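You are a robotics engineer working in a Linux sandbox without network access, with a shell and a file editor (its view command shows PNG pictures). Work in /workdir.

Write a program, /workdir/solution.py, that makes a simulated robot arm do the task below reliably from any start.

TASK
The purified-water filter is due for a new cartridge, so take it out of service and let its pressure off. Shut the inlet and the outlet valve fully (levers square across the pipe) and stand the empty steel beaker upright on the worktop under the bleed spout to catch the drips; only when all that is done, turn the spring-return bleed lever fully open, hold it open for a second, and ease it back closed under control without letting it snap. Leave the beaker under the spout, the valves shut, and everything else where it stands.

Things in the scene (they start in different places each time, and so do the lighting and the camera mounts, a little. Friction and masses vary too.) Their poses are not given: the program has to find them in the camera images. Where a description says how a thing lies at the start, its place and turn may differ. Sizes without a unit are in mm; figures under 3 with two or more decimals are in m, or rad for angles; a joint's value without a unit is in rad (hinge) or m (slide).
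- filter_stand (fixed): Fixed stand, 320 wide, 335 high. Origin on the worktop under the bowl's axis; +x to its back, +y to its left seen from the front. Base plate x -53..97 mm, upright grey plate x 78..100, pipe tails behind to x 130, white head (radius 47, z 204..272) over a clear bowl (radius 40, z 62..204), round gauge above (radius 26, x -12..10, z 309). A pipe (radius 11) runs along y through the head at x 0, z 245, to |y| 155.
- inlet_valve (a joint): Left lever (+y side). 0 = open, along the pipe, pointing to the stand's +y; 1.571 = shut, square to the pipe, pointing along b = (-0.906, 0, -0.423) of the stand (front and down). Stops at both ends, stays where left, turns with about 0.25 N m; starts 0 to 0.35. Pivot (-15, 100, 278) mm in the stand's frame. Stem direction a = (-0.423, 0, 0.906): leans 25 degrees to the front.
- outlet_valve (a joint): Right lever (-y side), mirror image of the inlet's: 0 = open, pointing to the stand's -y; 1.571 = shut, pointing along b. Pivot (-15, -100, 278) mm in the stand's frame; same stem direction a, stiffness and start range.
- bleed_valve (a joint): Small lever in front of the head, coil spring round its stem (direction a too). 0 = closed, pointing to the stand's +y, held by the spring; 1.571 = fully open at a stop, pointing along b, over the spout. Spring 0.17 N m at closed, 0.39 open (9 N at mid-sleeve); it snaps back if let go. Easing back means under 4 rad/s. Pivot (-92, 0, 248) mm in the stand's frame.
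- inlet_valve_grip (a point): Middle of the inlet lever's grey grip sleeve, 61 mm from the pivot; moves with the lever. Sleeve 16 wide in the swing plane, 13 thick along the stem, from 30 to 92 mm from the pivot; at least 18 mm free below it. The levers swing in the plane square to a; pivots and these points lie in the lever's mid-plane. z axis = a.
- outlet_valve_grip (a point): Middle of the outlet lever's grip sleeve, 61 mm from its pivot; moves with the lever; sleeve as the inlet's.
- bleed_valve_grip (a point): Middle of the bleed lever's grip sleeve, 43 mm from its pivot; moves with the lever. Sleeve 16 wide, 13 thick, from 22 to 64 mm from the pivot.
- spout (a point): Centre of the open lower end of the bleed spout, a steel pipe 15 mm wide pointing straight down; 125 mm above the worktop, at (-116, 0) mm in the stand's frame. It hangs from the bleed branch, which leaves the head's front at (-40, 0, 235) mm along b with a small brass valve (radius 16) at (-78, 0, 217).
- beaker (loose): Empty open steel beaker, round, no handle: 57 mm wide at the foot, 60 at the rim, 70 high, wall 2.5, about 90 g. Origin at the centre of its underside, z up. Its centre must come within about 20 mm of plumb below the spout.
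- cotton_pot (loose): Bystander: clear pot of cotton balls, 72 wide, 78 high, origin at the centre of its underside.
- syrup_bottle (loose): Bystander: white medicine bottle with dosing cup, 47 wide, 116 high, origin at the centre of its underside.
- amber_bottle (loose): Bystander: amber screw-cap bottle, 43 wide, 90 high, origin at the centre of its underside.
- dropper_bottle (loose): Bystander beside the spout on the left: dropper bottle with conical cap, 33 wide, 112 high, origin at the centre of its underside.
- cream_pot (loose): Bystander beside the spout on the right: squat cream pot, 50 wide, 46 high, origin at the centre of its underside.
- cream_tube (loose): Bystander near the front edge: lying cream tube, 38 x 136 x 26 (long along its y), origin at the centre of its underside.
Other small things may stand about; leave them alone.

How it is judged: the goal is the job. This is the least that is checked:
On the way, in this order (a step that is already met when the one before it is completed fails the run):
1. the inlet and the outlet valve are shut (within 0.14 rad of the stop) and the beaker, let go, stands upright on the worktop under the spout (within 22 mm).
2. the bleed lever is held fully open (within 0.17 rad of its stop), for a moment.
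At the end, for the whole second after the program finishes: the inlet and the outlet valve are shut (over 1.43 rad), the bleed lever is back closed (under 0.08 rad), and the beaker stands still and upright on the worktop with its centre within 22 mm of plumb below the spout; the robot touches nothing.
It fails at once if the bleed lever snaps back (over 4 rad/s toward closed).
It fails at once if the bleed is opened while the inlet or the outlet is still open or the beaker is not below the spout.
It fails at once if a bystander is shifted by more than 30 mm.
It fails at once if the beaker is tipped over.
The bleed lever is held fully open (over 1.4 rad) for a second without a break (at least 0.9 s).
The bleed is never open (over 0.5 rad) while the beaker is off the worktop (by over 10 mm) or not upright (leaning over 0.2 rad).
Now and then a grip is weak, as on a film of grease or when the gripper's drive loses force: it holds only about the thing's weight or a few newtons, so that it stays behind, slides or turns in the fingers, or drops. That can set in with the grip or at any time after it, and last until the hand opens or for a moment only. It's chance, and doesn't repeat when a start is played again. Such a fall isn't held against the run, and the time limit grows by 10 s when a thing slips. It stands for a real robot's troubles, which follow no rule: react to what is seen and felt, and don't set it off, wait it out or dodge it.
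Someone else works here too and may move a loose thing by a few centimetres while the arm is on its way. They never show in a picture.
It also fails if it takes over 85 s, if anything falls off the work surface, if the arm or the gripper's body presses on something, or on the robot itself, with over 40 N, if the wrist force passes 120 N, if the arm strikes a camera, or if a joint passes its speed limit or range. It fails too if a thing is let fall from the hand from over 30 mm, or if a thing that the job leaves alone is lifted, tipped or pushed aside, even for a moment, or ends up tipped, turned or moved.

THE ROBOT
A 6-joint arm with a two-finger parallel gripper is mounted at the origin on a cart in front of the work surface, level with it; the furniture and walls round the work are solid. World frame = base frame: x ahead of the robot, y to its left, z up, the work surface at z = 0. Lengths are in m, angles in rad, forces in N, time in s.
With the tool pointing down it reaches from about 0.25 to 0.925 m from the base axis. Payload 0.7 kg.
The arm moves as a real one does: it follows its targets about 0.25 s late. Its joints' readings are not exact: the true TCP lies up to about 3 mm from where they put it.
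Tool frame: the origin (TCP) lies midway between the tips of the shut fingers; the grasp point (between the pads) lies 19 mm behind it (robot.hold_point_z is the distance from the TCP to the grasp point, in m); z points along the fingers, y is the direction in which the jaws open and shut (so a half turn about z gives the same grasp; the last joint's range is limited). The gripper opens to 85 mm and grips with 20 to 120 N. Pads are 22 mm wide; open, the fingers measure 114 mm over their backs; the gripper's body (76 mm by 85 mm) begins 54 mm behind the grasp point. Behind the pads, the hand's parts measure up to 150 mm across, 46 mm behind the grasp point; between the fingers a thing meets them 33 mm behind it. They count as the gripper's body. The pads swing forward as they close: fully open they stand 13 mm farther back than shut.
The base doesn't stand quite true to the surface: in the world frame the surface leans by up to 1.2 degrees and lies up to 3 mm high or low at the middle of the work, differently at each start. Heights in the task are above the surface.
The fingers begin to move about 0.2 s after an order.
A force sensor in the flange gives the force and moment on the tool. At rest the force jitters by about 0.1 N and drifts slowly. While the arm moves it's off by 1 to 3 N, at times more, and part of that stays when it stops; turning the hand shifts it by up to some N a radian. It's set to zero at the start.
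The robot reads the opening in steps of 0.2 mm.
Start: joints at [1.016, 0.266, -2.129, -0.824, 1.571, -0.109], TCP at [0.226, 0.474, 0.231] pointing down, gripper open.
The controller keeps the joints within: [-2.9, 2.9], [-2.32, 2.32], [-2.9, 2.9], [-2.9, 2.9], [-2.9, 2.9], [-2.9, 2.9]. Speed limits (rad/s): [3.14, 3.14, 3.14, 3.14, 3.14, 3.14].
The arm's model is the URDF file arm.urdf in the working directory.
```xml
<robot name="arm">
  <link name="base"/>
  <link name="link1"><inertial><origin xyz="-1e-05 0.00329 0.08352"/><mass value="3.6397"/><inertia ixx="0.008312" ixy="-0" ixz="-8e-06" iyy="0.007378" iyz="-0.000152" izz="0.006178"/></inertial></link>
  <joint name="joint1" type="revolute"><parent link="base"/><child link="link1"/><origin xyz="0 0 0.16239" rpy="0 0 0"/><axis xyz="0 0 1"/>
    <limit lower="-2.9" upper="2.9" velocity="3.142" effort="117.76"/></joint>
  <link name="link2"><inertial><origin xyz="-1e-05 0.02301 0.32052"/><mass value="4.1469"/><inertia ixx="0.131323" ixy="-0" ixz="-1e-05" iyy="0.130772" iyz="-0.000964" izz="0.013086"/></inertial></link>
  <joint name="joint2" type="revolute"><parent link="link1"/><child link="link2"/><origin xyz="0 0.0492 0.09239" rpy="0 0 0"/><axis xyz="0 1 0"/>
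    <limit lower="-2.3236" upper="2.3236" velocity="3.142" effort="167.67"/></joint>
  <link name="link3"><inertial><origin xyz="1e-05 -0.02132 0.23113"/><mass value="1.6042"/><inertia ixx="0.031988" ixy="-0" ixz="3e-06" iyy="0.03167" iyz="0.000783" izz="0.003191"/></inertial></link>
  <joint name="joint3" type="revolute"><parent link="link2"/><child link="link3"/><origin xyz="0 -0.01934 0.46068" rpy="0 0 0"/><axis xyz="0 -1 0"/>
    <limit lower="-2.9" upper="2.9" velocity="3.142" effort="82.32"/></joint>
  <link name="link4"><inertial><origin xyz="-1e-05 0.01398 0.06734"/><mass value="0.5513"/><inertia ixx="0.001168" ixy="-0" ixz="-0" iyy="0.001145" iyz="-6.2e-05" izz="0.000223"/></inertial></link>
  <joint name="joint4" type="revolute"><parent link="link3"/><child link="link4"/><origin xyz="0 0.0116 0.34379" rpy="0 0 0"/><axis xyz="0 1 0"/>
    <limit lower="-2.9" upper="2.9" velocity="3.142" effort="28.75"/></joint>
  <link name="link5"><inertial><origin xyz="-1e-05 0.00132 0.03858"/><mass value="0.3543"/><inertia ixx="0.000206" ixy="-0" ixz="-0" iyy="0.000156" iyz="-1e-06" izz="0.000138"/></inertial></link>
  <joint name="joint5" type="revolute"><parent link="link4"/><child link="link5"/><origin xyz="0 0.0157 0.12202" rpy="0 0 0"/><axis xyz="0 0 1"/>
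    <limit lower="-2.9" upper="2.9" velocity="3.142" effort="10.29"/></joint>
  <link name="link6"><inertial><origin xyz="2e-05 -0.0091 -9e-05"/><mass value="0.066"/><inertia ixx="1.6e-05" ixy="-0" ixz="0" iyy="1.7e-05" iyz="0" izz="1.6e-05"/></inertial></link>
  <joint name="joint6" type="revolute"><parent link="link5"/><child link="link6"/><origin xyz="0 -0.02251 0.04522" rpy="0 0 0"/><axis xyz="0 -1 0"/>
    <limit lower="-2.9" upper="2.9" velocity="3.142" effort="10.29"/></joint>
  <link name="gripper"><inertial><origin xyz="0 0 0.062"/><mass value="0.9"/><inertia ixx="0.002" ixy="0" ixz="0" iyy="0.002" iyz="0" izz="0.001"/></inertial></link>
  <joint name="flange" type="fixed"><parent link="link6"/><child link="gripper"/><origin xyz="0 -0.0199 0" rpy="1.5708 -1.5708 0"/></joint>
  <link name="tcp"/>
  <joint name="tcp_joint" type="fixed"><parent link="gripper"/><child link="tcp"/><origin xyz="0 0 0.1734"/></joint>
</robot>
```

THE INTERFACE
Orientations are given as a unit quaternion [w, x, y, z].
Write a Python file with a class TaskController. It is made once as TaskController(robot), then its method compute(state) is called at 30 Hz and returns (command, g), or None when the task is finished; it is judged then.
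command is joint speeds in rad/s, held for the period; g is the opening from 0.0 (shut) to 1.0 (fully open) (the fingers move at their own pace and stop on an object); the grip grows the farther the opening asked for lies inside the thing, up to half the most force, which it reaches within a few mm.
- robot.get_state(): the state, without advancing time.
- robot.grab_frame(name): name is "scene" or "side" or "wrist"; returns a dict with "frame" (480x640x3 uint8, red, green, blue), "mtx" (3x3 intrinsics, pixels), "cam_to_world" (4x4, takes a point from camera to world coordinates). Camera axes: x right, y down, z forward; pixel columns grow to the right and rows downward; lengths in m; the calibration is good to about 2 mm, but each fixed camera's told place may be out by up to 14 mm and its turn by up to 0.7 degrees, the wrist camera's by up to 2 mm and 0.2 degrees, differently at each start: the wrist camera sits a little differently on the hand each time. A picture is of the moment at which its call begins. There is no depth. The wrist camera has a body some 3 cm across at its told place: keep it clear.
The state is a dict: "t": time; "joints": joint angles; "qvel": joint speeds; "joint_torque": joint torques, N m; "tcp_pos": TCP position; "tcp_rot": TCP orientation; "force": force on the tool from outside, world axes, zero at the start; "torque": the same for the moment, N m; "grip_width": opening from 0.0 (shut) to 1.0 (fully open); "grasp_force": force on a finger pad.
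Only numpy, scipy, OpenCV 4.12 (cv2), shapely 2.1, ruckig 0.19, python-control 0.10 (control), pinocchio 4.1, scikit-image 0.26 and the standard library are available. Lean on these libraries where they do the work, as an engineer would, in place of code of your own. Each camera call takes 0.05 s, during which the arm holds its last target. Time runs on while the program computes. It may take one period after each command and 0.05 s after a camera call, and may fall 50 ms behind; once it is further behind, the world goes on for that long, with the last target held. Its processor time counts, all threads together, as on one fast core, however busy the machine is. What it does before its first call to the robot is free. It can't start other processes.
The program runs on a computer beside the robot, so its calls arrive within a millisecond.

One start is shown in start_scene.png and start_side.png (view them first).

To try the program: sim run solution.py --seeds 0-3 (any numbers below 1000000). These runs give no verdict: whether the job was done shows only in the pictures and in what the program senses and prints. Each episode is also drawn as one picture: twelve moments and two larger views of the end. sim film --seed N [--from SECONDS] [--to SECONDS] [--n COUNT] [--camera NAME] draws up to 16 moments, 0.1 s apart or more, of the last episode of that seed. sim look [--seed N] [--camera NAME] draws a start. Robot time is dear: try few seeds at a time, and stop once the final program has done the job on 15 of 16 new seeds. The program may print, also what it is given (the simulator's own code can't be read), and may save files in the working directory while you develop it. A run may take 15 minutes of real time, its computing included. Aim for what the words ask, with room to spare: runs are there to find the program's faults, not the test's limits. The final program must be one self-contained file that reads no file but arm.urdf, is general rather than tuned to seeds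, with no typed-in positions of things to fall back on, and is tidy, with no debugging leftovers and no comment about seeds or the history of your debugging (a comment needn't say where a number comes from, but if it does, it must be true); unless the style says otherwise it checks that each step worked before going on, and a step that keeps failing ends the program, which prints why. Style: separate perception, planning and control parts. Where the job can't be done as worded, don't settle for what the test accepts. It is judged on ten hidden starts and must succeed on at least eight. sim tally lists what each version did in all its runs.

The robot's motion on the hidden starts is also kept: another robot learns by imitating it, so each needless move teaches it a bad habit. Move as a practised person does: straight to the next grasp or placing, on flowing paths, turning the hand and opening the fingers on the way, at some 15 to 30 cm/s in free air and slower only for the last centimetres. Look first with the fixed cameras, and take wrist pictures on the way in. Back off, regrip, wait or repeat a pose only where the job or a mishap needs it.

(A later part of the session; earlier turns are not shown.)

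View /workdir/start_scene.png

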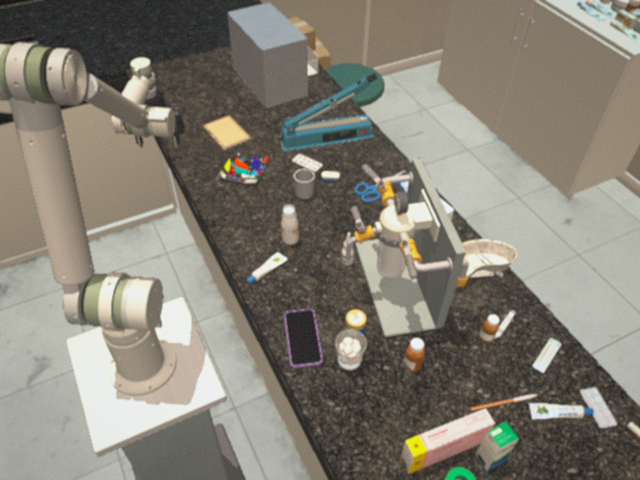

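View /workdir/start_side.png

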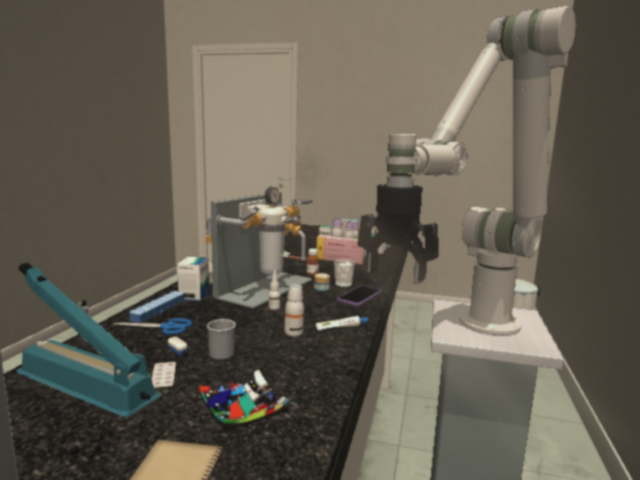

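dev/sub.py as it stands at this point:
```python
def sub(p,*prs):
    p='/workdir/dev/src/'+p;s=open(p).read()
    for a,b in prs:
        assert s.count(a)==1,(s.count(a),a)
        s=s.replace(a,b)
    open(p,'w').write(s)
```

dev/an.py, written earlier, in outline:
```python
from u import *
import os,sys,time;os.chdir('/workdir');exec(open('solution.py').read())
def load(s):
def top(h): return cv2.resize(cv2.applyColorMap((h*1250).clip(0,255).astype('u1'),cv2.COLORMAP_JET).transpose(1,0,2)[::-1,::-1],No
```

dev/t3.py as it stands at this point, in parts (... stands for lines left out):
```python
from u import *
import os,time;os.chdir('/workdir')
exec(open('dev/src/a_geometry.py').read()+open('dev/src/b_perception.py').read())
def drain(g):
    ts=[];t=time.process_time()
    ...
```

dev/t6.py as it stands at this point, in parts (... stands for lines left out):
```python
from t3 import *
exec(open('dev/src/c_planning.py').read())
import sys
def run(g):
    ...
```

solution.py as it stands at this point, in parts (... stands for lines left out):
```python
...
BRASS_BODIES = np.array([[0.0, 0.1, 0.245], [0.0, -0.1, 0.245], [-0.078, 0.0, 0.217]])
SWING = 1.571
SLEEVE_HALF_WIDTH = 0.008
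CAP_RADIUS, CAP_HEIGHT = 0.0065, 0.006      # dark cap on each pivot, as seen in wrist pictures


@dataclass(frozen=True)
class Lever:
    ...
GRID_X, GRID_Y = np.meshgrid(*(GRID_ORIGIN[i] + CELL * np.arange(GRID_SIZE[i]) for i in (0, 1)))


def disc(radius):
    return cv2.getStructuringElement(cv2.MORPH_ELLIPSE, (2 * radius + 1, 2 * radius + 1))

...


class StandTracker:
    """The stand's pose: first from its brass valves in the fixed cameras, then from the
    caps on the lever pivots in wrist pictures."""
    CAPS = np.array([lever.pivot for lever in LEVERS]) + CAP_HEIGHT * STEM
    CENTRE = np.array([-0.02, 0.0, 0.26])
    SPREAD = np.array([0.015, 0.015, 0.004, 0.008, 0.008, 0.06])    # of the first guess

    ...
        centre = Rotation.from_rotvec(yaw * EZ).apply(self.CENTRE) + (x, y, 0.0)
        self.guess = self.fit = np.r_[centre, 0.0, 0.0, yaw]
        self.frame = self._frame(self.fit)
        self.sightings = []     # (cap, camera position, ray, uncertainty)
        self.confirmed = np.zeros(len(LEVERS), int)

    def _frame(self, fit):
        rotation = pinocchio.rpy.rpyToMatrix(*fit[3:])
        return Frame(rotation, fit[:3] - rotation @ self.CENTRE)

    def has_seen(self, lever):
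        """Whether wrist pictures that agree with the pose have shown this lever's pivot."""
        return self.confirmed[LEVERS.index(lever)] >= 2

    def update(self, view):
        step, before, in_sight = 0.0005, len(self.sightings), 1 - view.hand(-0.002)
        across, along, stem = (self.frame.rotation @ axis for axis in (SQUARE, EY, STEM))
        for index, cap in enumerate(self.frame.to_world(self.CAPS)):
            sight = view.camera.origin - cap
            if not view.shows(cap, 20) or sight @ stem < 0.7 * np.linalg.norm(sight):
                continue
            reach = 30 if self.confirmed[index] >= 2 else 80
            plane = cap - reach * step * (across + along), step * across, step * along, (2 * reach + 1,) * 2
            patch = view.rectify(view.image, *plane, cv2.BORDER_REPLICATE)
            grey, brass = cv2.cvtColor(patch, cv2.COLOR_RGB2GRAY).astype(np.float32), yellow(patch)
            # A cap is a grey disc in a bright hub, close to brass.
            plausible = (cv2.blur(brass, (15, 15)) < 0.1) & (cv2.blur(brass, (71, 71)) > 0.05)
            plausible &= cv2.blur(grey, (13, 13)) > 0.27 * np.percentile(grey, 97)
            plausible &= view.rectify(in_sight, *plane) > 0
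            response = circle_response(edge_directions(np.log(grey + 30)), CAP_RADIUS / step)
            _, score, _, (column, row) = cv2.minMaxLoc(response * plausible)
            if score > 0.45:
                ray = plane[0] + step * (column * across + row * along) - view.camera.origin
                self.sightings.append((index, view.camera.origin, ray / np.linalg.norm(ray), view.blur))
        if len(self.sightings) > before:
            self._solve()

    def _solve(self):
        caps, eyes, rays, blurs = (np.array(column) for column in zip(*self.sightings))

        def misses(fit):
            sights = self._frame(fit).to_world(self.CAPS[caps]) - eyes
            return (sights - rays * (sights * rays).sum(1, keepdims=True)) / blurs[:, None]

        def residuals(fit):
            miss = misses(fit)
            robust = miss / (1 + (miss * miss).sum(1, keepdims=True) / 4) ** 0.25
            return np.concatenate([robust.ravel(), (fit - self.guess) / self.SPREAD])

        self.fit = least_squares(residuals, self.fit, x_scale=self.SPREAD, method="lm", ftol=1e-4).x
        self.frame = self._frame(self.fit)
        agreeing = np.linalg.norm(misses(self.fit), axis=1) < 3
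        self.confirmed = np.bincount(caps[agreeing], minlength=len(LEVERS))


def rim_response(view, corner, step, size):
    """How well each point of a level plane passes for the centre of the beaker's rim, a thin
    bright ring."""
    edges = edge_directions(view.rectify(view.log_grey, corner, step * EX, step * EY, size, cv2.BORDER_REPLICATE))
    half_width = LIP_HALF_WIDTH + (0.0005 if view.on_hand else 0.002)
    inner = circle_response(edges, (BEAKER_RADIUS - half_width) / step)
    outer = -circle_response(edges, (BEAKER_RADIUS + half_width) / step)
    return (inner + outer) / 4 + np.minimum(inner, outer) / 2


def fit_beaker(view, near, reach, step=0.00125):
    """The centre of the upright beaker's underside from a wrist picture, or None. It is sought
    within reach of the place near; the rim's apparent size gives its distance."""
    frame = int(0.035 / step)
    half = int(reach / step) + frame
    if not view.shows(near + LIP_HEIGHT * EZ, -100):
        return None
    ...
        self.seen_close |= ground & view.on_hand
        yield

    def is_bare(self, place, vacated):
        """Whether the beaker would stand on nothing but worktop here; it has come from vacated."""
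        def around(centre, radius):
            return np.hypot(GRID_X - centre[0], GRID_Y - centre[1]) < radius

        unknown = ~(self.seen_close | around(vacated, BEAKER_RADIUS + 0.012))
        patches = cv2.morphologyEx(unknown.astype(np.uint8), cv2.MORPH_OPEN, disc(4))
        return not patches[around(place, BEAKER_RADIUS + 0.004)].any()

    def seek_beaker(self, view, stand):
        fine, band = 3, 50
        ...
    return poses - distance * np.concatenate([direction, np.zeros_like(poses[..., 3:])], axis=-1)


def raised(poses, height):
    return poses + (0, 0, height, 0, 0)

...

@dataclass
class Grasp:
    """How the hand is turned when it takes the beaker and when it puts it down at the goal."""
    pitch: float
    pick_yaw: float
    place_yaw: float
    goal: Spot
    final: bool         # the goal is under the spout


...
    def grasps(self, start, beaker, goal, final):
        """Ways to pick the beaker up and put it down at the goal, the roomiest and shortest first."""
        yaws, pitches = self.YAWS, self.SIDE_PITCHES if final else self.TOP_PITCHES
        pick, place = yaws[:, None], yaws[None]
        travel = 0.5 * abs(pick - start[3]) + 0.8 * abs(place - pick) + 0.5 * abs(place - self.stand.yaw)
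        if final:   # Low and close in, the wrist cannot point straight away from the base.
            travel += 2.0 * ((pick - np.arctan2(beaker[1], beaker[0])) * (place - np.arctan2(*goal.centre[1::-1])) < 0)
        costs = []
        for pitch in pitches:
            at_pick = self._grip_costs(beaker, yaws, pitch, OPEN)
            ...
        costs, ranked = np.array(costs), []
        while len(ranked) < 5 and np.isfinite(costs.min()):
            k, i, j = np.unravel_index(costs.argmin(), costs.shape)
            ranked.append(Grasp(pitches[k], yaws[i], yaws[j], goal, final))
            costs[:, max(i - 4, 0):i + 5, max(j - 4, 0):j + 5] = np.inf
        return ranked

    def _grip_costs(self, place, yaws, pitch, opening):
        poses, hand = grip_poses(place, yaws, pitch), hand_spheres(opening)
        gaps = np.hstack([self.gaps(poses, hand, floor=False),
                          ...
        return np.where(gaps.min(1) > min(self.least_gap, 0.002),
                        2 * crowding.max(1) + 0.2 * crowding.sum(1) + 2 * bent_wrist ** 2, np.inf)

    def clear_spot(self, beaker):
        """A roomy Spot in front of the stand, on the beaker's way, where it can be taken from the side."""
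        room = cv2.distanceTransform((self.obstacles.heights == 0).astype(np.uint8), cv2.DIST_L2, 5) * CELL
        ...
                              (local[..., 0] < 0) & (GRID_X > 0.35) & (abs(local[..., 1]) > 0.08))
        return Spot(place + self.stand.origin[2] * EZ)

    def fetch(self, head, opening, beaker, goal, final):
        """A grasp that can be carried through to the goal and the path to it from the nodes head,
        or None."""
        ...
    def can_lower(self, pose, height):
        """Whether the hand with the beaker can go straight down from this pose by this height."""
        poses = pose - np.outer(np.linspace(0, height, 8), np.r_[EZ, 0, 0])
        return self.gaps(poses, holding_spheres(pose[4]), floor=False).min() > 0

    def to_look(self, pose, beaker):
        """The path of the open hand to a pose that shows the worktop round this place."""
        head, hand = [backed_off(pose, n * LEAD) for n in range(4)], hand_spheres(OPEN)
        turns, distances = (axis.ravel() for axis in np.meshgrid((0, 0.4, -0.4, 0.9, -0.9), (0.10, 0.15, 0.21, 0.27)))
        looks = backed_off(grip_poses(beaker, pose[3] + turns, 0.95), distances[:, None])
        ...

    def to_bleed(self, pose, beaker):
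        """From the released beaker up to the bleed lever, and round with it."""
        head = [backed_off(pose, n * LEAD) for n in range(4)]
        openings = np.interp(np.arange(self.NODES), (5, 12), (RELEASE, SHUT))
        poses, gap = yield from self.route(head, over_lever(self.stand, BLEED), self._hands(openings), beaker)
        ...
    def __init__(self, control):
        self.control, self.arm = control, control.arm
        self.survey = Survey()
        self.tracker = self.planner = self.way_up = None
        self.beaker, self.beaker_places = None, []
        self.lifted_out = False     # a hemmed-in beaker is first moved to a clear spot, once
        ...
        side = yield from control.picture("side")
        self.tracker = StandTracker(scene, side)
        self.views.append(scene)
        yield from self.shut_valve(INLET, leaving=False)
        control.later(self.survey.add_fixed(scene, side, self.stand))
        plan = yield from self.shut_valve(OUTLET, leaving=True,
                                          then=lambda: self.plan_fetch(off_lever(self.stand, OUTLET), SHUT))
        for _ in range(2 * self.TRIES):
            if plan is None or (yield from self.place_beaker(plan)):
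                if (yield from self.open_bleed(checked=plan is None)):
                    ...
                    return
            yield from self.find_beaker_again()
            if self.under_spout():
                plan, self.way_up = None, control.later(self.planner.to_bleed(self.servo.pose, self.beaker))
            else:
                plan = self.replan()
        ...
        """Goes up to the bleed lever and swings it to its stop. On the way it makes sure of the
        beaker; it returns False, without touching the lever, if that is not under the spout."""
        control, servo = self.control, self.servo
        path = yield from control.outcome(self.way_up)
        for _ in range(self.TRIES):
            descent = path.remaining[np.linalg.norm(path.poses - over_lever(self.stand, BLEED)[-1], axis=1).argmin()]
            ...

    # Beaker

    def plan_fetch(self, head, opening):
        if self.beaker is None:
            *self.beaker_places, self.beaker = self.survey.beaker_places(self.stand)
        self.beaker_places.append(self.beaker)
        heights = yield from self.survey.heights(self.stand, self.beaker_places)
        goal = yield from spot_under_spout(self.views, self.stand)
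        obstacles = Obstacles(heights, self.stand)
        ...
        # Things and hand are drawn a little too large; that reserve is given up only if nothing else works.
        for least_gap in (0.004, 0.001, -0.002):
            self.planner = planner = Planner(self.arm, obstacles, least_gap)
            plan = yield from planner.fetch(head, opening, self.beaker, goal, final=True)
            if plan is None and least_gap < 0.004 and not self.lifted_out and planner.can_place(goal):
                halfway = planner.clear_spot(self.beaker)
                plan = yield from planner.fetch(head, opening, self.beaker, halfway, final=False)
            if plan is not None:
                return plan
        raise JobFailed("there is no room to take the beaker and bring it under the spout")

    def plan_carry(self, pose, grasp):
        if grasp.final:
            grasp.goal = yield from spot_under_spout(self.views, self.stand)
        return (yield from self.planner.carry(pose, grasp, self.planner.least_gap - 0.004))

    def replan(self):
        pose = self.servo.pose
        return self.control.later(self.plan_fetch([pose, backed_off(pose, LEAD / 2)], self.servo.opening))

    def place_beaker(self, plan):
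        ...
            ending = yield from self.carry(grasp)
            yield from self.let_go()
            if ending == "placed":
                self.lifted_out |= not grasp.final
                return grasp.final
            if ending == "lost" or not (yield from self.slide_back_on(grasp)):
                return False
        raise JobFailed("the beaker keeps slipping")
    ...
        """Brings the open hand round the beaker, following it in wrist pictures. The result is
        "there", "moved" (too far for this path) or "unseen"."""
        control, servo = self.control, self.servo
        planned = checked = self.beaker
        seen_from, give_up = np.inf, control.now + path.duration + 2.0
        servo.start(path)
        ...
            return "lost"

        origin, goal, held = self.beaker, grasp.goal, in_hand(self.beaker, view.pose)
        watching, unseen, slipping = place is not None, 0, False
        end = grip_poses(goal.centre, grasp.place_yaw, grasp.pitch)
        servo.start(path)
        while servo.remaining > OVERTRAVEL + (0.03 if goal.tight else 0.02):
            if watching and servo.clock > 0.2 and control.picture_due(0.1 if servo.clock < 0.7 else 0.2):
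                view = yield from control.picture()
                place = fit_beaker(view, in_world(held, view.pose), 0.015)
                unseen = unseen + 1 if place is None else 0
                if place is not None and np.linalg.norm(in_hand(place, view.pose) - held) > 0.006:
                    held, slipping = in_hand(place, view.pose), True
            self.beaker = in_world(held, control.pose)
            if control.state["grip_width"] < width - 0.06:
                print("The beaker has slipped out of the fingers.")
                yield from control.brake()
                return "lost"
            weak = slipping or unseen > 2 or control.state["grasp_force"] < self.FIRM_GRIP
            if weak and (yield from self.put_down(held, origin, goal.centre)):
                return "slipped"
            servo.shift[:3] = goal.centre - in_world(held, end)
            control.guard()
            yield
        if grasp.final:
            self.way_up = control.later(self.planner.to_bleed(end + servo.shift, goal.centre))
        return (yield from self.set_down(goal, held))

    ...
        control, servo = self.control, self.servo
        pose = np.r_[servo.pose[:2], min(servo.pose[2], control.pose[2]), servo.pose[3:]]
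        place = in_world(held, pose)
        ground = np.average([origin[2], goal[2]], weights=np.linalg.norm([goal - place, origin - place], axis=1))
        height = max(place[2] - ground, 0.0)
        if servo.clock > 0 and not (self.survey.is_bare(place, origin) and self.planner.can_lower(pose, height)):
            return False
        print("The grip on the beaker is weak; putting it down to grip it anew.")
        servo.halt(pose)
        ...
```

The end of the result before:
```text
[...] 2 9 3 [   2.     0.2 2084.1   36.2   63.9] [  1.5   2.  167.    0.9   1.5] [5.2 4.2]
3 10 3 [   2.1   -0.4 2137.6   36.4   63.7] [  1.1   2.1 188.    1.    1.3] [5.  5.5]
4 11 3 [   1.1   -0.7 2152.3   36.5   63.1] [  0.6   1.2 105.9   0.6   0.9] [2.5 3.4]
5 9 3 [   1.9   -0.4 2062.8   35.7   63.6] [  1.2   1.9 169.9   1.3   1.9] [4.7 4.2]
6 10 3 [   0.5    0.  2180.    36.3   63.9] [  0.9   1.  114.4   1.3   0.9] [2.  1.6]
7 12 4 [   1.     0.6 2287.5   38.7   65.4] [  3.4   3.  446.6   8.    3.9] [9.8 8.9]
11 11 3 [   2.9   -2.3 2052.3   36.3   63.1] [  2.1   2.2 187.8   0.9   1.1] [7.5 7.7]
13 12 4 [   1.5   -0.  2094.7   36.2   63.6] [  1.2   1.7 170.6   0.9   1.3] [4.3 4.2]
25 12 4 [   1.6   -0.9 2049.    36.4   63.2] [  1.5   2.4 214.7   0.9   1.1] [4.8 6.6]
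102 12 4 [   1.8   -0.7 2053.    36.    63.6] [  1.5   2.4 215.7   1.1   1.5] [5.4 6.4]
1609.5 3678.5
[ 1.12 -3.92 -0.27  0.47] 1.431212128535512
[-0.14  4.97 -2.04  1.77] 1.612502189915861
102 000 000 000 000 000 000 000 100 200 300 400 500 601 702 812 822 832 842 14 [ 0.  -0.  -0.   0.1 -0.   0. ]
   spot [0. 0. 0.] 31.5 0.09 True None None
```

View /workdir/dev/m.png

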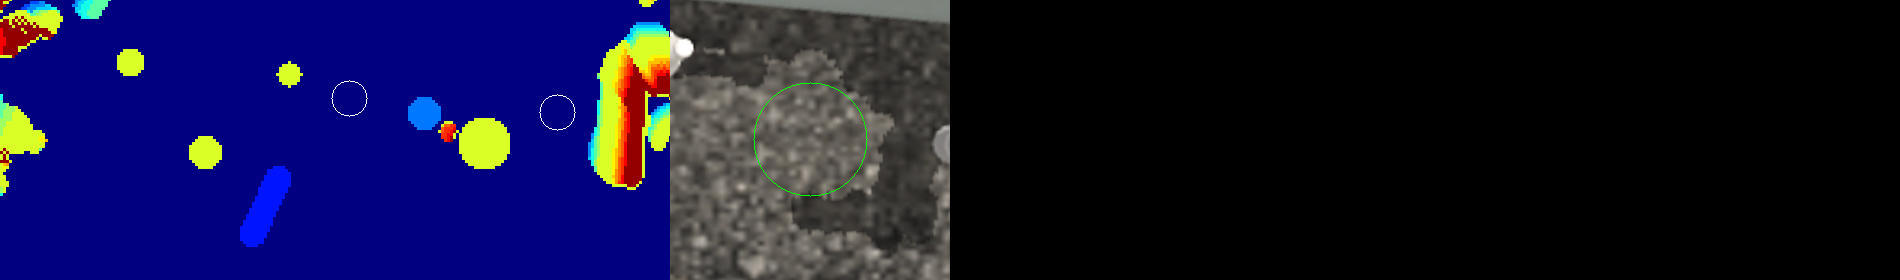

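```bash
cd /workdir/dev; python3 an.py 102 | tail -32; cd ..; sim film --seed 102 --from 23.2 --to 26.4 --n 16 --camera wrist
```

View /workdir/dev/m.png

View /workdir/pics/part_2_102.png

```text
12.87 [ 0.4725 -0.3646  0.045 ] [-1.  -0.4 35. ]
13.12 [ 0.4317 -0.3503  0.0716] [-0.8 -0.5 35.1]
13.37 [ 0.399  -0.3189  0.0831] [-1.  -0.5 35.1]
13.62 [ 0.3858 -0.2718  0.0781] [-1.3 -0.6 35.3]
13.87 [ 0.3913 -0.2213  0.0652] [-1.1 -0.5 35. ]
14.12 [ 0.4046 -0.1726  0.0475] [-1.3 -0.5 35.3]
17.07 [ 0.4437 -0.1375 -0.0103] [-40.9 -19.  147.1]
18.38 [ 0.4438 -0.1379 -0.0105] [-39.5 -22.2 145.3]
18.6 [ 0.4439 -0.1379 -0.0107] [-37.9 -23.5 145.1]
18.82 [ 0.4438 -0.1383 -0.0107] [-43.1 -21.6 154.5]
19.03 None None
19.25 None None
19.47 [ 0.439  -0.1309  0.0023] [-45.5   6.3  72.9]
19.68 [ 0.4379 -0.1297  0.0043] [-41.3   5.8  42.7]
19.9 [ 0.4383 -0.1311  0.0024] [-41.3   3.8  33.5]
20.12 [ 0.4377 -0.13    0.004 ] [-42.    2.5  32.5]
20.9 [ 0.4396 -0.1352 -0.0023] [-43.7  -0.1  25.1]
21.22 [ 0.4416 -0.1394 -0.0084] [-45.7  -0.9  32.2]
22.1 [ 0.4359 -0.1348  0.0015] [-41.8  -0.4  19.2]
22.92 [ 0.439  -0.1421 -0.0079] [-44.9  -0.8  28.6]
23.23 None None
23.38 [ 0.4374 -0.1438 -0.0008] [-44.5  -0.9  28.4]
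23.53 [ 0.4359 -0.1456  0.0121] [-44.9  -1.   28.6]
23.68 [ 0.4373 -0.1451  0.0252] [-44.9  -0.9  28.4]
23.93 [ 0.4509 -0.1401  0.0537] [-45.3  -1.2  29.2]
24.18 [ 0.4653 -0.1208  0.1058] [-38.9   1.8  12.1]
24.43 None None
24.68 None None
24.93 None None
25.18 [ 0.5652 -0.104   0.1115] [-36.8  -3.8  19.9]
26.27 [ 0.5454 -0.1177 -0.0072] [-87.2  12.5  26.2]
26.35 [ 0.544  -0.1167 -0.0064] [-87.7  11.2  25.4]
picture: /workdir/pics/part_2_102.png
```

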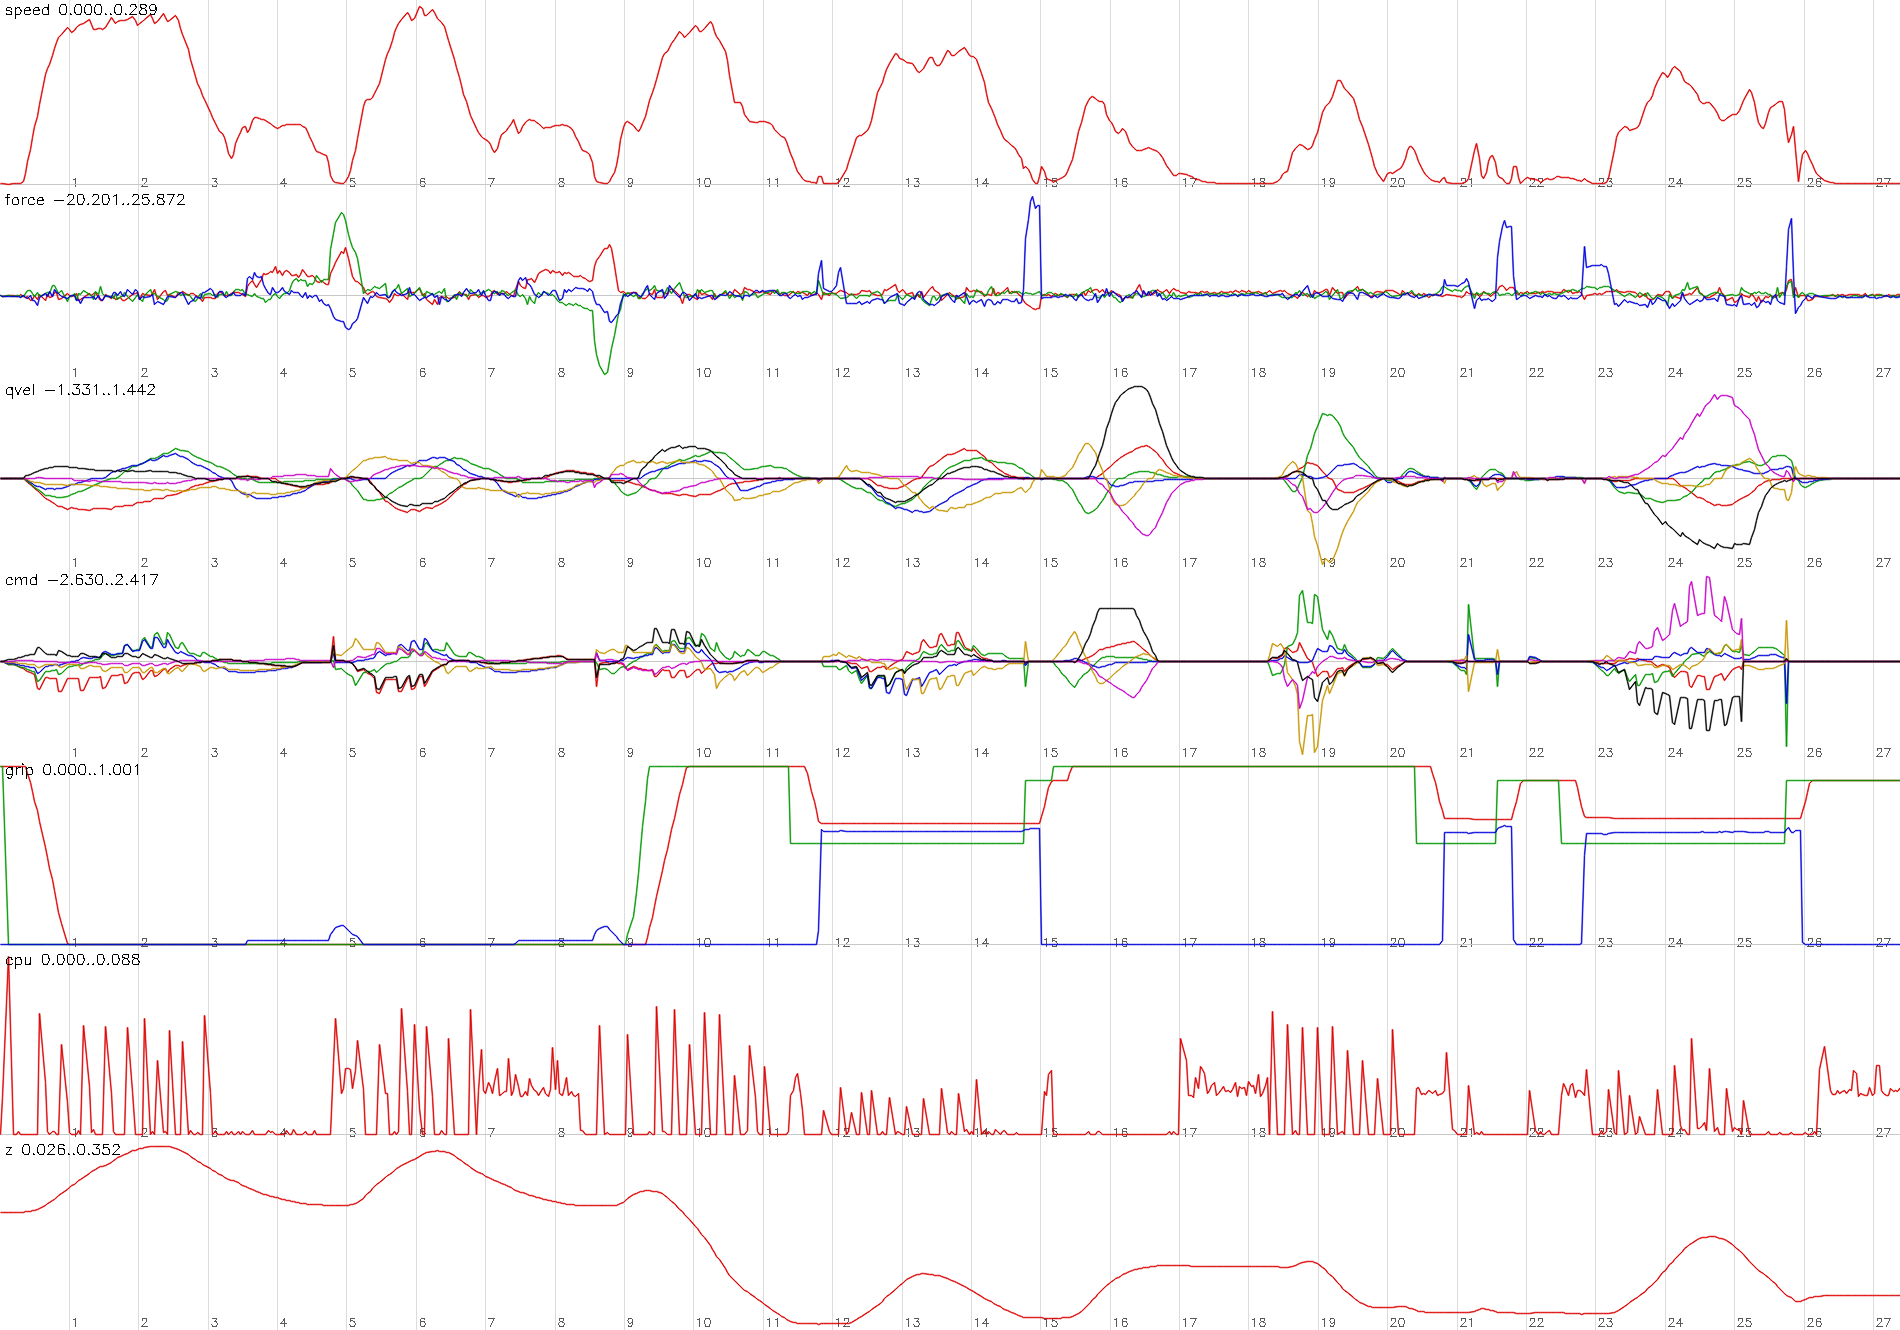

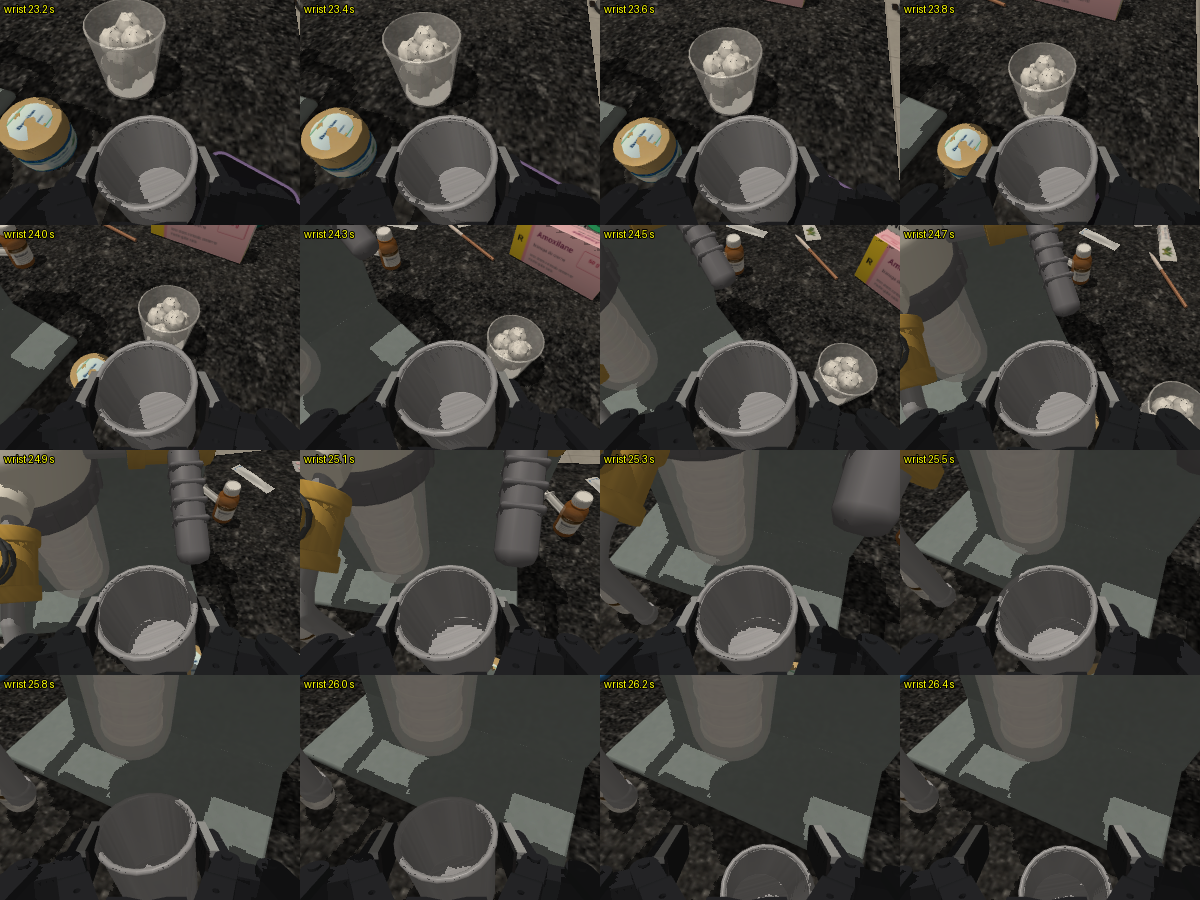

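```bash
cd /workdir/dev; python3 - <<'E'
from sub import sub
s=open('src/b_perception.py').read()
a=s.index('    def has_seen(self, lever):');b=s.index('    def _solve(self):')
s=s[:a]+'''    def has_seen(self, lever):
        """Whether enough wrist pictures that agree with the pose have shown this lever's valve."""
        index = LEVERS.index(lever)
        return 2 * self.confirmed[index] + self.confirmed[len(LEVERS) + index] >= 3

    def update(self, view):
        in_sight = 1 - view.hand(-0.002)
        for find, marks in ((self._find_body, (3, 4)), (self._find_cap, (0, 1, 2))):
            before = len(self.sightings)
            for mark in marks:
                expected = self.frame.to_world(self.MARKS[mark])
                found = find(view, in_sight, mark, expected) if view.shows(expected, 20) else None
                if found is not None:
                    ray = found - view.camera.origin
                    uncertainty = view.blur + (0.003 if mark >= len(LEVERS) else 0.0)
                    self.sightings.append((mark, view.camera.origin, ray / np.linalg.norm(ray), uncertainty))
            if len(self.sightings) > before:
                self._solve()

    def _find_body(self, view, in_sight, mark, expected):
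        """The middle of a valve's brass barrel, which shows well even in a blurred picture."""
        step, reach = 0.001, 70
        sight = expected - view.camera.origin
        across = np.cross(sight, self.frame.rotation @ EY)
        across, along = (axis / np.linalg.norm(axis) for axis in (across, np.cross(across, sight)))
        plane = expected - reach * step * (across + along), step * across, step * along, (2 * reach + 1,) * 2
        brass = cv2.morphologyEx(yellow(view.rectify(view.image, *plane)).astype(np.uint8), cv2.MORPH_OPEN, disc(1))
        count, labels, stats, _ = cv2.connectedComponentsWithStats(cv2.dilate(brass, disc(4)))
        if count < 2:
            return None
        barrel = brass * (labels == 1 + stats[1:, cv2.CC_STAT_AREA].argmax())
        (column, row), size, _ = cv2.minAreaRect(cv2.findNonZero(barrel))
        whole = view.rectify(in_sight, *plane)[cv2.dilate(barrel, disc(1)) > 0].all()
        if whole and np.allclose(step * np.sort(size), BARREL_SIZE, atol=0.006):
            return plane[0] + step * (column * across + row * along)
        return None

    def _find_cap(self, view, in_sight, mark, expected):
        """The middle of a pivot's cap: a grey disc in a bright hub, close to brass. Other things
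        look like that too, so it is sought widely only in a sharp picture, and the bleed's never."""
        step, frame = 0.0005, 20
        across, along, stem = (self.frame.rotation @ axis for axis in (SQUARE, EY, STEM))
        sight = view.camera.origin - expected
        known = self.confirmed[:2] + self.confirmed[3:] > 0
        is_bleed = LEVERS[mark] is BLEED
        placed = known.all() if is_bleed else known[mark]
        if sight @ stem < 0.7 * np.linalg.norm(sight) or not (placed or (view.blur < 0.0015 and not is_bleed)):
            return None
        reach = frame + (20 if placed else 70)
        plane = expected - reach * step * (across + along), step * across, step * along, (2 * reach + 1,) * 2
        patch = view.rectify(view.image, *plane, cv2.BORDER_REPLICATE)
        grey, brass = cv2.cvtColor(patch, cv2.COLOR_RGB2GRAY).astype(np.float32), yellow(patch)
        plausible = (cv2.blur(brass, (15, 15)) < 0.1) & (cv2.blur(brass, (71, 71)) > 0.05)
        plausible &= cv2.blur(grey, (13, 13)) > 0.27 * np.percentile(grey, 97)
        plausible &= view.rectify(in_sight, *plane) > 0
        response = circle_response(edge_directions(np.log(grey + 30)), CAP_RADIUS / step) * plausible
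        _, score, _, (column, row) = cv2.minMaxLoc(response[frame:-frame, frame:-frame])
        return plane[0] + step * ((column + frame) * across + (row + frame) * along) if score > 0.45 else None

'''+s[b:]
open('src/b_perception.py','w').write(s)
sub('b_perception.py',
('''then from the
    caps on the lever pivots in wrist pictures."""
    CAPS = np.array([lever.pivot for lever in LEVERS]) + CAP_HEIGHT * STEM
''','''then from marks
    in wrist pictures: the caps on the three lever pivots, and the inlet's and outlet's barrels."""
    MARKS = np.vstack([np.array([lever.pivot for lever in LEVERS]) + CAP_HEIGHT * STEM, BRASS_BODIES[:2]])
'''),
('# (cap, camera position','# (mark, camera position'),
('self.confirmed = np.zeros(len(LEVERS), int)','self.confirmed = np.zeros(len(self.MARKS), int)'),
('caps, eyes, rays, blurs = (','marks, eyes, rays, blurs = ('),
('self.CAPS[caps]','self.MARKS[marks]'),
('np.bincount(caps[agreeing], minlength=len(LEVERS))','np.bincount(marks[agreeing], minlength=len(self.MARKS))'),
('''    def is_bare(self, place, vacated):
        """Whether the beaker would stand on nothing but worktop here; it has come from vacated."""
        def around(centre, radius):
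            return np.hypot(GRID_X - centre[0], GRID_Y - centre[1]) < radius

        unknown = ~(self.seen_close | around(vacated, BEAKER_RADIUS + 0.012))
        patches = cv2.morphologyEx(unknown.astype(np.uint8), cv2.MORPH_OPEN, disc(4))
        return not patches[around(place, BEAKER_RADIUS + 0.004)].any()
''','''    def bare_ground(self, vacated):
        """The cells where no flat thing can lie, the beaker having left the place vacated."""
        unknown = ~self.seen_close & (distances_from(vacated) > BEAKER_RADIUS + 0.012)
        return cv2.morphologyEx(unknown.astype(np.uint8), cv2.MORPH_OPEN, disc(4)) == 0
'''),
('''def disc(radius):''','''def distances_from(point):
    return np.hypot(GRID_X - point[0], GRID_Y - point[1])


def disc(radius):'''))
sub('a_geometry.py',('''CAP_RADIUS, CAP_HEIGHT = 0.0065, 0.006      # dark cap on each pivot, as seen in wrist pictures
''','''CAP_RADIUS, CAP_HEIGHT = 0.0065, 0.006      # dark cap on each pivot, as seen in wrist pictures
BARREL_SIZE = (0.036, 0.0635)               # outline of the inlet's and outlet's brass, likewise
'''))
s=open('src/c_planning.py').read()
a=s.index('    def clear_spot(');b=s.index('    def fetch(')
s=s[:a]+'''    def clear_spot(self, beaker, goal, bare):
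        """A Spot on bare ground in front of the stand, from where the beaker can be taken from the
        side and brought straight to the goal."""
        room = cv2.distanceTransform(((self.obstacles.heights == 0) & bare).astype(np.uint8), cv2.DIST_L2, 5) * CELL
        in_front = self.stand.to_local(vectors(GRID_X, GRID_Y, 0.0))[..., 0] < SPOUT_FOOT[0] + 0.01
        allowed = in_front & (room > BEAKER_RADIUS + 0.012) & (distances_from(beaker) > 0.07)
        way = distances_from(beaker) + distances_from(goal.centre)
        pitch, options = self.SIDE_PITCHES[1], []
        at_goal = self._grip_costs(goal.centre, self.YAWS, pitch, RELEASE).clip(None, 100)
        while allowed.any() and len(options) < 10:
            place, _ = best_match(np.minimum(room, 0.07) - 0.1 * way, allowed)
            place[2] = self.stand.origin[2]
            allowed &= distances_from(place) > 0.045
            costs = self._grip_costs(place, self.YAWS, pitch, OPEN)[:, None] + at_goal + self._turning(place, goal)
            options.append((costs.min() + 5 * way.flat[distances_from(place).argmin()], place))
            yield
        return Spot(min(options, key=lambda option: option[0])[1]) if options else None

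'''+s[b:]
open('src/c_planning.py','w').write(s)
sub('c_planning.py',
('''        pick, place = yaws[:, None], yaws[None]
        travel = 0.5 * abs(pick - start[3]) + 0.8 * abs(place - pick) + 0.5 * abs(place - self.stand.yaw)
        if final:   # Low and close in, the wrist cannot point straight away from the base.
            travel += 2.0 * ((pick - np.arctan2(beaker[1], beaker[0])) * (place - np.arctan2(*goal.centre[1::-1])) < 0)
''','''        travel = 0.5 * abs(yaws[:, None] - start[3]) + self._turning(beaker, goal, final)
'''),
('ranked.append(Grasp(pitches[k], yaws[i], yaws[j], goal, final))','ranked.append(Grasp(pitches[k], yaws[i], yaws[j], beaker, goal, final))'),
('''    def _grip_costs(self''','''    def _turning(self, beaker, goal, from_side=True):
        """Cost of the turn between each yaw at the beaker (rows) and each at the goal (columns)."""
        pick, place = self.YAWS[:, None], self.YAWS[None]
        # Low and close in, the wrist cannot point straight away from the base.
        crosses = (pick - np.arctan2(*beaker[1::-1])) * (place - np.arctan2(*goal.centre[1::-1])) < 0
        return 0.8 * abs(place - pick) + 0.5 * abs(place - self.stand.yaw) + 2.0 * from_side * crosses

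    def _grip_costs(self'''),
('''    """How the hand is turned when it takes the beaker and when it puts it down at the goal."""''','''    """How the hand is turned when it takes the beaker at the origin and puts it down at the goal."""'''),
('''    place_yaw: float
''','''    place_yaw: float
    origin: np.ndarray
'''),
('holding_spheres(pose[4]), floor=False).min() > 0\n','holding_spheres(pose[4]), floor=False).min() > self.GOOD_GAP\n'))
sub('e_job.py',
('self.tracker = self.planner = self.way_up = None','self.tracker = self.planner = None\n        self.way_on = None          # the chore that plans the move after the beaker is let go'),
('''        plan = yield from self.shut_valve(OUTLET, leaving=True,
                                          then=lambda: self.plan_fetch(off_lever(self.stand, OUTLET), SHUT))
''','''        plan = yield from self.shut_valve(OUTLET, leaving=True, then=self.plan_first_fetch)
'''),
('plan, self.way_up = None,','plan, self.way_on = None,'),
('control.outcome(self.way_up)','control.outcome(self.way_on)'),
('''    def plan_fetch(self, head, opening):
        if self.beaker is None:
            *self.beaker_places, self.beaker = self.survey.beaker_places(self.stand)
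        self.beaker_places.append(self.beaker)
''','''    def plan_first_fetch(self):
        *self.beaker_places, self.beaker = self.survey.beaker_places(self.stand)
        return (yield from self.plan_fetch(off_lever(self.stand, OUTLET), SHUT, self.beaker))

    def plan_fetch(self, head, opening, beaker):
        self.beaker_places.append(beaker)
'''),
('planner.fetch(head, opening, self.beaker, goal, final=True)','planner.fetch(head, opening, beaker, goal, final=True)'),
('''                halfway = planner.clear_spot(self.beaker)
                plan = yield from planner.fetch(head, opening, self.beaker, halfway, final=False)
''','''                halfway = yield from planner.clear_spot(beaker, goal, self.survey.bare_ground(beaker))
                plan = halfway and (yield from planner.fetch(head, opening, beaker, halfway, final=False))
'''),
('backed_off(pose, LEAD / 2)], self.servo.opening))','backed_off(pose, LEAD / 2)], self.servo.opening, self.beaker))'),
('''                self.lifted_out |= not grasp.final
                return grasp.final
''','''                return grasp.final or (yield from self.place_beaker(self.way_on))
'''),
('planned = checked = self.beaker','planned = checked = grasp.origin'),
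('''        watching, unseen, slipping = place is not None, 0, False
''','''        watching, doubts, slipping = place is not None, 0, False
'''),
('''                unseen = unseen + 1 if place is None else 0
                if place is not None and np.linalg.norm(in_hand(place, view.pose) - held) > 0.006:
                    held, slipping = in_hand(place, view.pose), True
''','''                steady = place is not None and np.linalg.norm(in_hand(place, view.pose) - held) < 0.006
                doubts = 0 if steady else doubts + 1
                if doubts > 1 and place is not None:
                    held, slipping = in_hand(place, view.pose), True
'''),
('slipping or unseen > 2 or','slipping or doubts > 3 or'),
('''        if grasp.final:
            self.way_up = control.later(self.planner.to_bleed(end + servo.shift, goal.centre))
''','''        end += servo.shift
        self.lifted_out |= not grasp.final
        self.way_on = control.later(self.planner.to_bleed(end, goal.centre) if grasp.final else
                                    self.plan_fetch(way_out(end), RELEASE, goal.centre))
'''),
('''        if servo.clock > 0 and not (self.survey.is_bare(place, origin) and self.planner.can_lower(pose, height)):
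''','''        bare = self.survey.bare_ground(origin)[distances_from(place) < BEAKER_RADIUS + 0.004].all()
        if height > 0.005 and not (bare and self.planner.can_lower(pose, height)):
'''),
('''        ground = np.average([origin[2], goal[2]], weights=np.linalg.norm([goal - place, origin - place], axis=1))
''','''        ground = np.average([origin[2], goal[2]], weights=np.linalg.norm([goal - place, origin - place], axis=1))
'''),
('''        if height > 0.005 and not (bare and self.planner.can_lower(pose, height)):
''','''        just_lifted = np.linalg.norm((place - origin)[:2]) < 0.005
        if not (just_lifted or (bare and self.planner.can_lower(pose, height))):
'''),
)
sub('c_planning.py',
('''def raised(poses, height):''','''def way_out(pose):
    """The first nodes of a route that takes the open fingers off the beaker."""
    return [backed_off(pose, n * LEAD) for n in range(4)]


def raised(poses, height):'''),
('head, hand = [backed_off(pose, n * LEAD) for n in range(4)], hand_spheres(OPEN)','head, hand = way_out(pose), hand_spheres(OPEN)'),
('head = [backed_off(pose, n * LEAD) for n in range(4)]','head = way_out(pose)'))
E
cd ..; cat dev/src/[a-e]_*.py > solution.py; awk 'length>120{print FNR": "$0}' solution.py; cd dev; cat > t26.py <<'E'
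from an import *
np.set_printoptions(suppress=True,linewidth=200)
for s in sys.argv[1:]:
    d=load(s);fr=[f for f in d['fr'] if f[3] in('','shut_valve')];T=np.array([l['st']['t'] for l in d['log']]);sp=np.linalg.norm(np.gradient(np.array([l['st']['tcp_pos'] for l in d['log']]),T,axis=0),axis=1)
    V=[View(n,f,st,np.interp(st['t'],T,sp)) for n,f,st,ph in fr[:21]];tr=StandTracker(*V[:2]);cf=[];tm=0;first=None
    for v,f in zip(V[2:],fr[2:]):
        t=time.process_time();tr.update(v);tm=max(tm,time.process_time()-t);cf.append(''.join(map(str,np.minimum(tr.confirmed,9))))
        if f[2]['t']<3.6: first=tr.frame.to_world(INLET.pivot);k=len(cf)
    print(s,' '.join(cf[3:k]),'|',' '.join(cf[k:]),len(tr.sightings),(1000*(tr.fit-d['fit'])).round(1),'inlet',(1000*(first-tr.frame.to_world(INLET.pivot))).round(1),round(tm,3))
E
python3 t26.py 0 1 2 3 4 5 6 7 8 11 13 25 100 102
```

```text
0 00000 00000 00000 00000 10010 20020 30020 | 40030 50040 60050 71051 72052 73053 18 [-0.   0.  -0.4 -1.6  0.3 -2.1] inlet [-0.1 -0.5 -1.2] 0.012
1 00000 00000 00000 10010 20020 30030 | 40040 50050 60060 70070 81081 82082 83083 84083 23 [-0.1 -0.1 -0.2 -0.8 -0.7 -1.9] inlet [0.2 0.2 1.1] 0.011
2 00000 00000 00000 10010 20020 30030 | 40040 50050 61061 62062 63063 64063 19 [ 0.3 -0.1 -0.1 -1.8 -2.6  0.6] inlet [0.2 0.5 1. ] 0.012
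3 00000 00000 00000 00000 10010 20020 | 30030 40040 50050 60060 71071 72072 73073 74074 22 [-0.1  0.   0.7 -0.5 -0.6  0.1] inlet [ 0.1 -0.6 -0.5] 0.012
4 00000 00000 00000 10010 20020 30030 | 40040 50050 60060 70070 81081 82082 83083 84083 23 [-0.2 -0.  -0.  -0.2 -0.9 -1.6] inlet [0.2 0.1 0.7] 0.012
5 00000 00000 00000 00000 10010 20020 30030 | 40040 50050 60060 71071 72072 73073 20 [ 0.2 -0.   0.9 -4.   0.6 -0.2] inlet [0.1 0.7 1.3] 0.012
6 00000 00000 00000 00000 10010 20020 | 30030 40040 50050 60060 71071 72072 73073 74074 22 [-0.  -0.   0.1  0.  -0.9 -0.4] inlet [ 0.1 -0.7 -1.6] 0.013
7 00000 00000 10010 20020 30030 | 40040 50050 60060 70070 81071 82072 83073 84074 23 [ 0.  -0.   0.8 -0.6 -1.  -0.4] inlet [-0.3 -1.6 -2.1] 0.013
8 00000 10010 20020 20020 | 30030 40040 51041 52042 53043 54043 16 [-0.1  0.4 -0.6  6.3 -1.  -0.8] inlet [-0.2  0.5  0.3] 0.012
11 00000 00000 10010 20020 30030 40030 | 50040 60050 70060 80070 91081 92082 93083 94084 25 [-0.1 -0.3  0.  -1.2 -2.4 -3.1] inlet [0.7 1.7 4.5] 0.012
13 00000 00000 00000 10010 20020 30030 | 40040 50050 60060 70070 81081 82082 83083 84084 24 [ 0.1  0.  -0.4  0.4 -1.9  0.2] inlet [ 0.1 -0.1  0.7] 0.013
25 00000 00000 00000 00000 10010 20020 30030 | 40040 50050 60060 70070 81081 82082 83083 84084 24 [ 0.  -0.   0.2 -0.2 -1.3 -1.6] inlet [ 0.3 -0.5 -0.3] 0.011
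100 00000 00000 10010 20020 30030 30030 | 40040 50050 60060 70060 81071 82072 82072 82072 82072 82072 19 [ -18.   -10.6  -21.     4.6    0.9 -254.8] inlet [2.4 0.5 2.6] 0.013
102 00000 00000 00000 00000 10010 20020 30030 | 40040 50050 60060 70070 81081 82082 83083 84084 24 [-0.1 -0.2  0.4 -0.3 -1.1  0.2] inlet [0.3 0.7 2.2] 0.01
```

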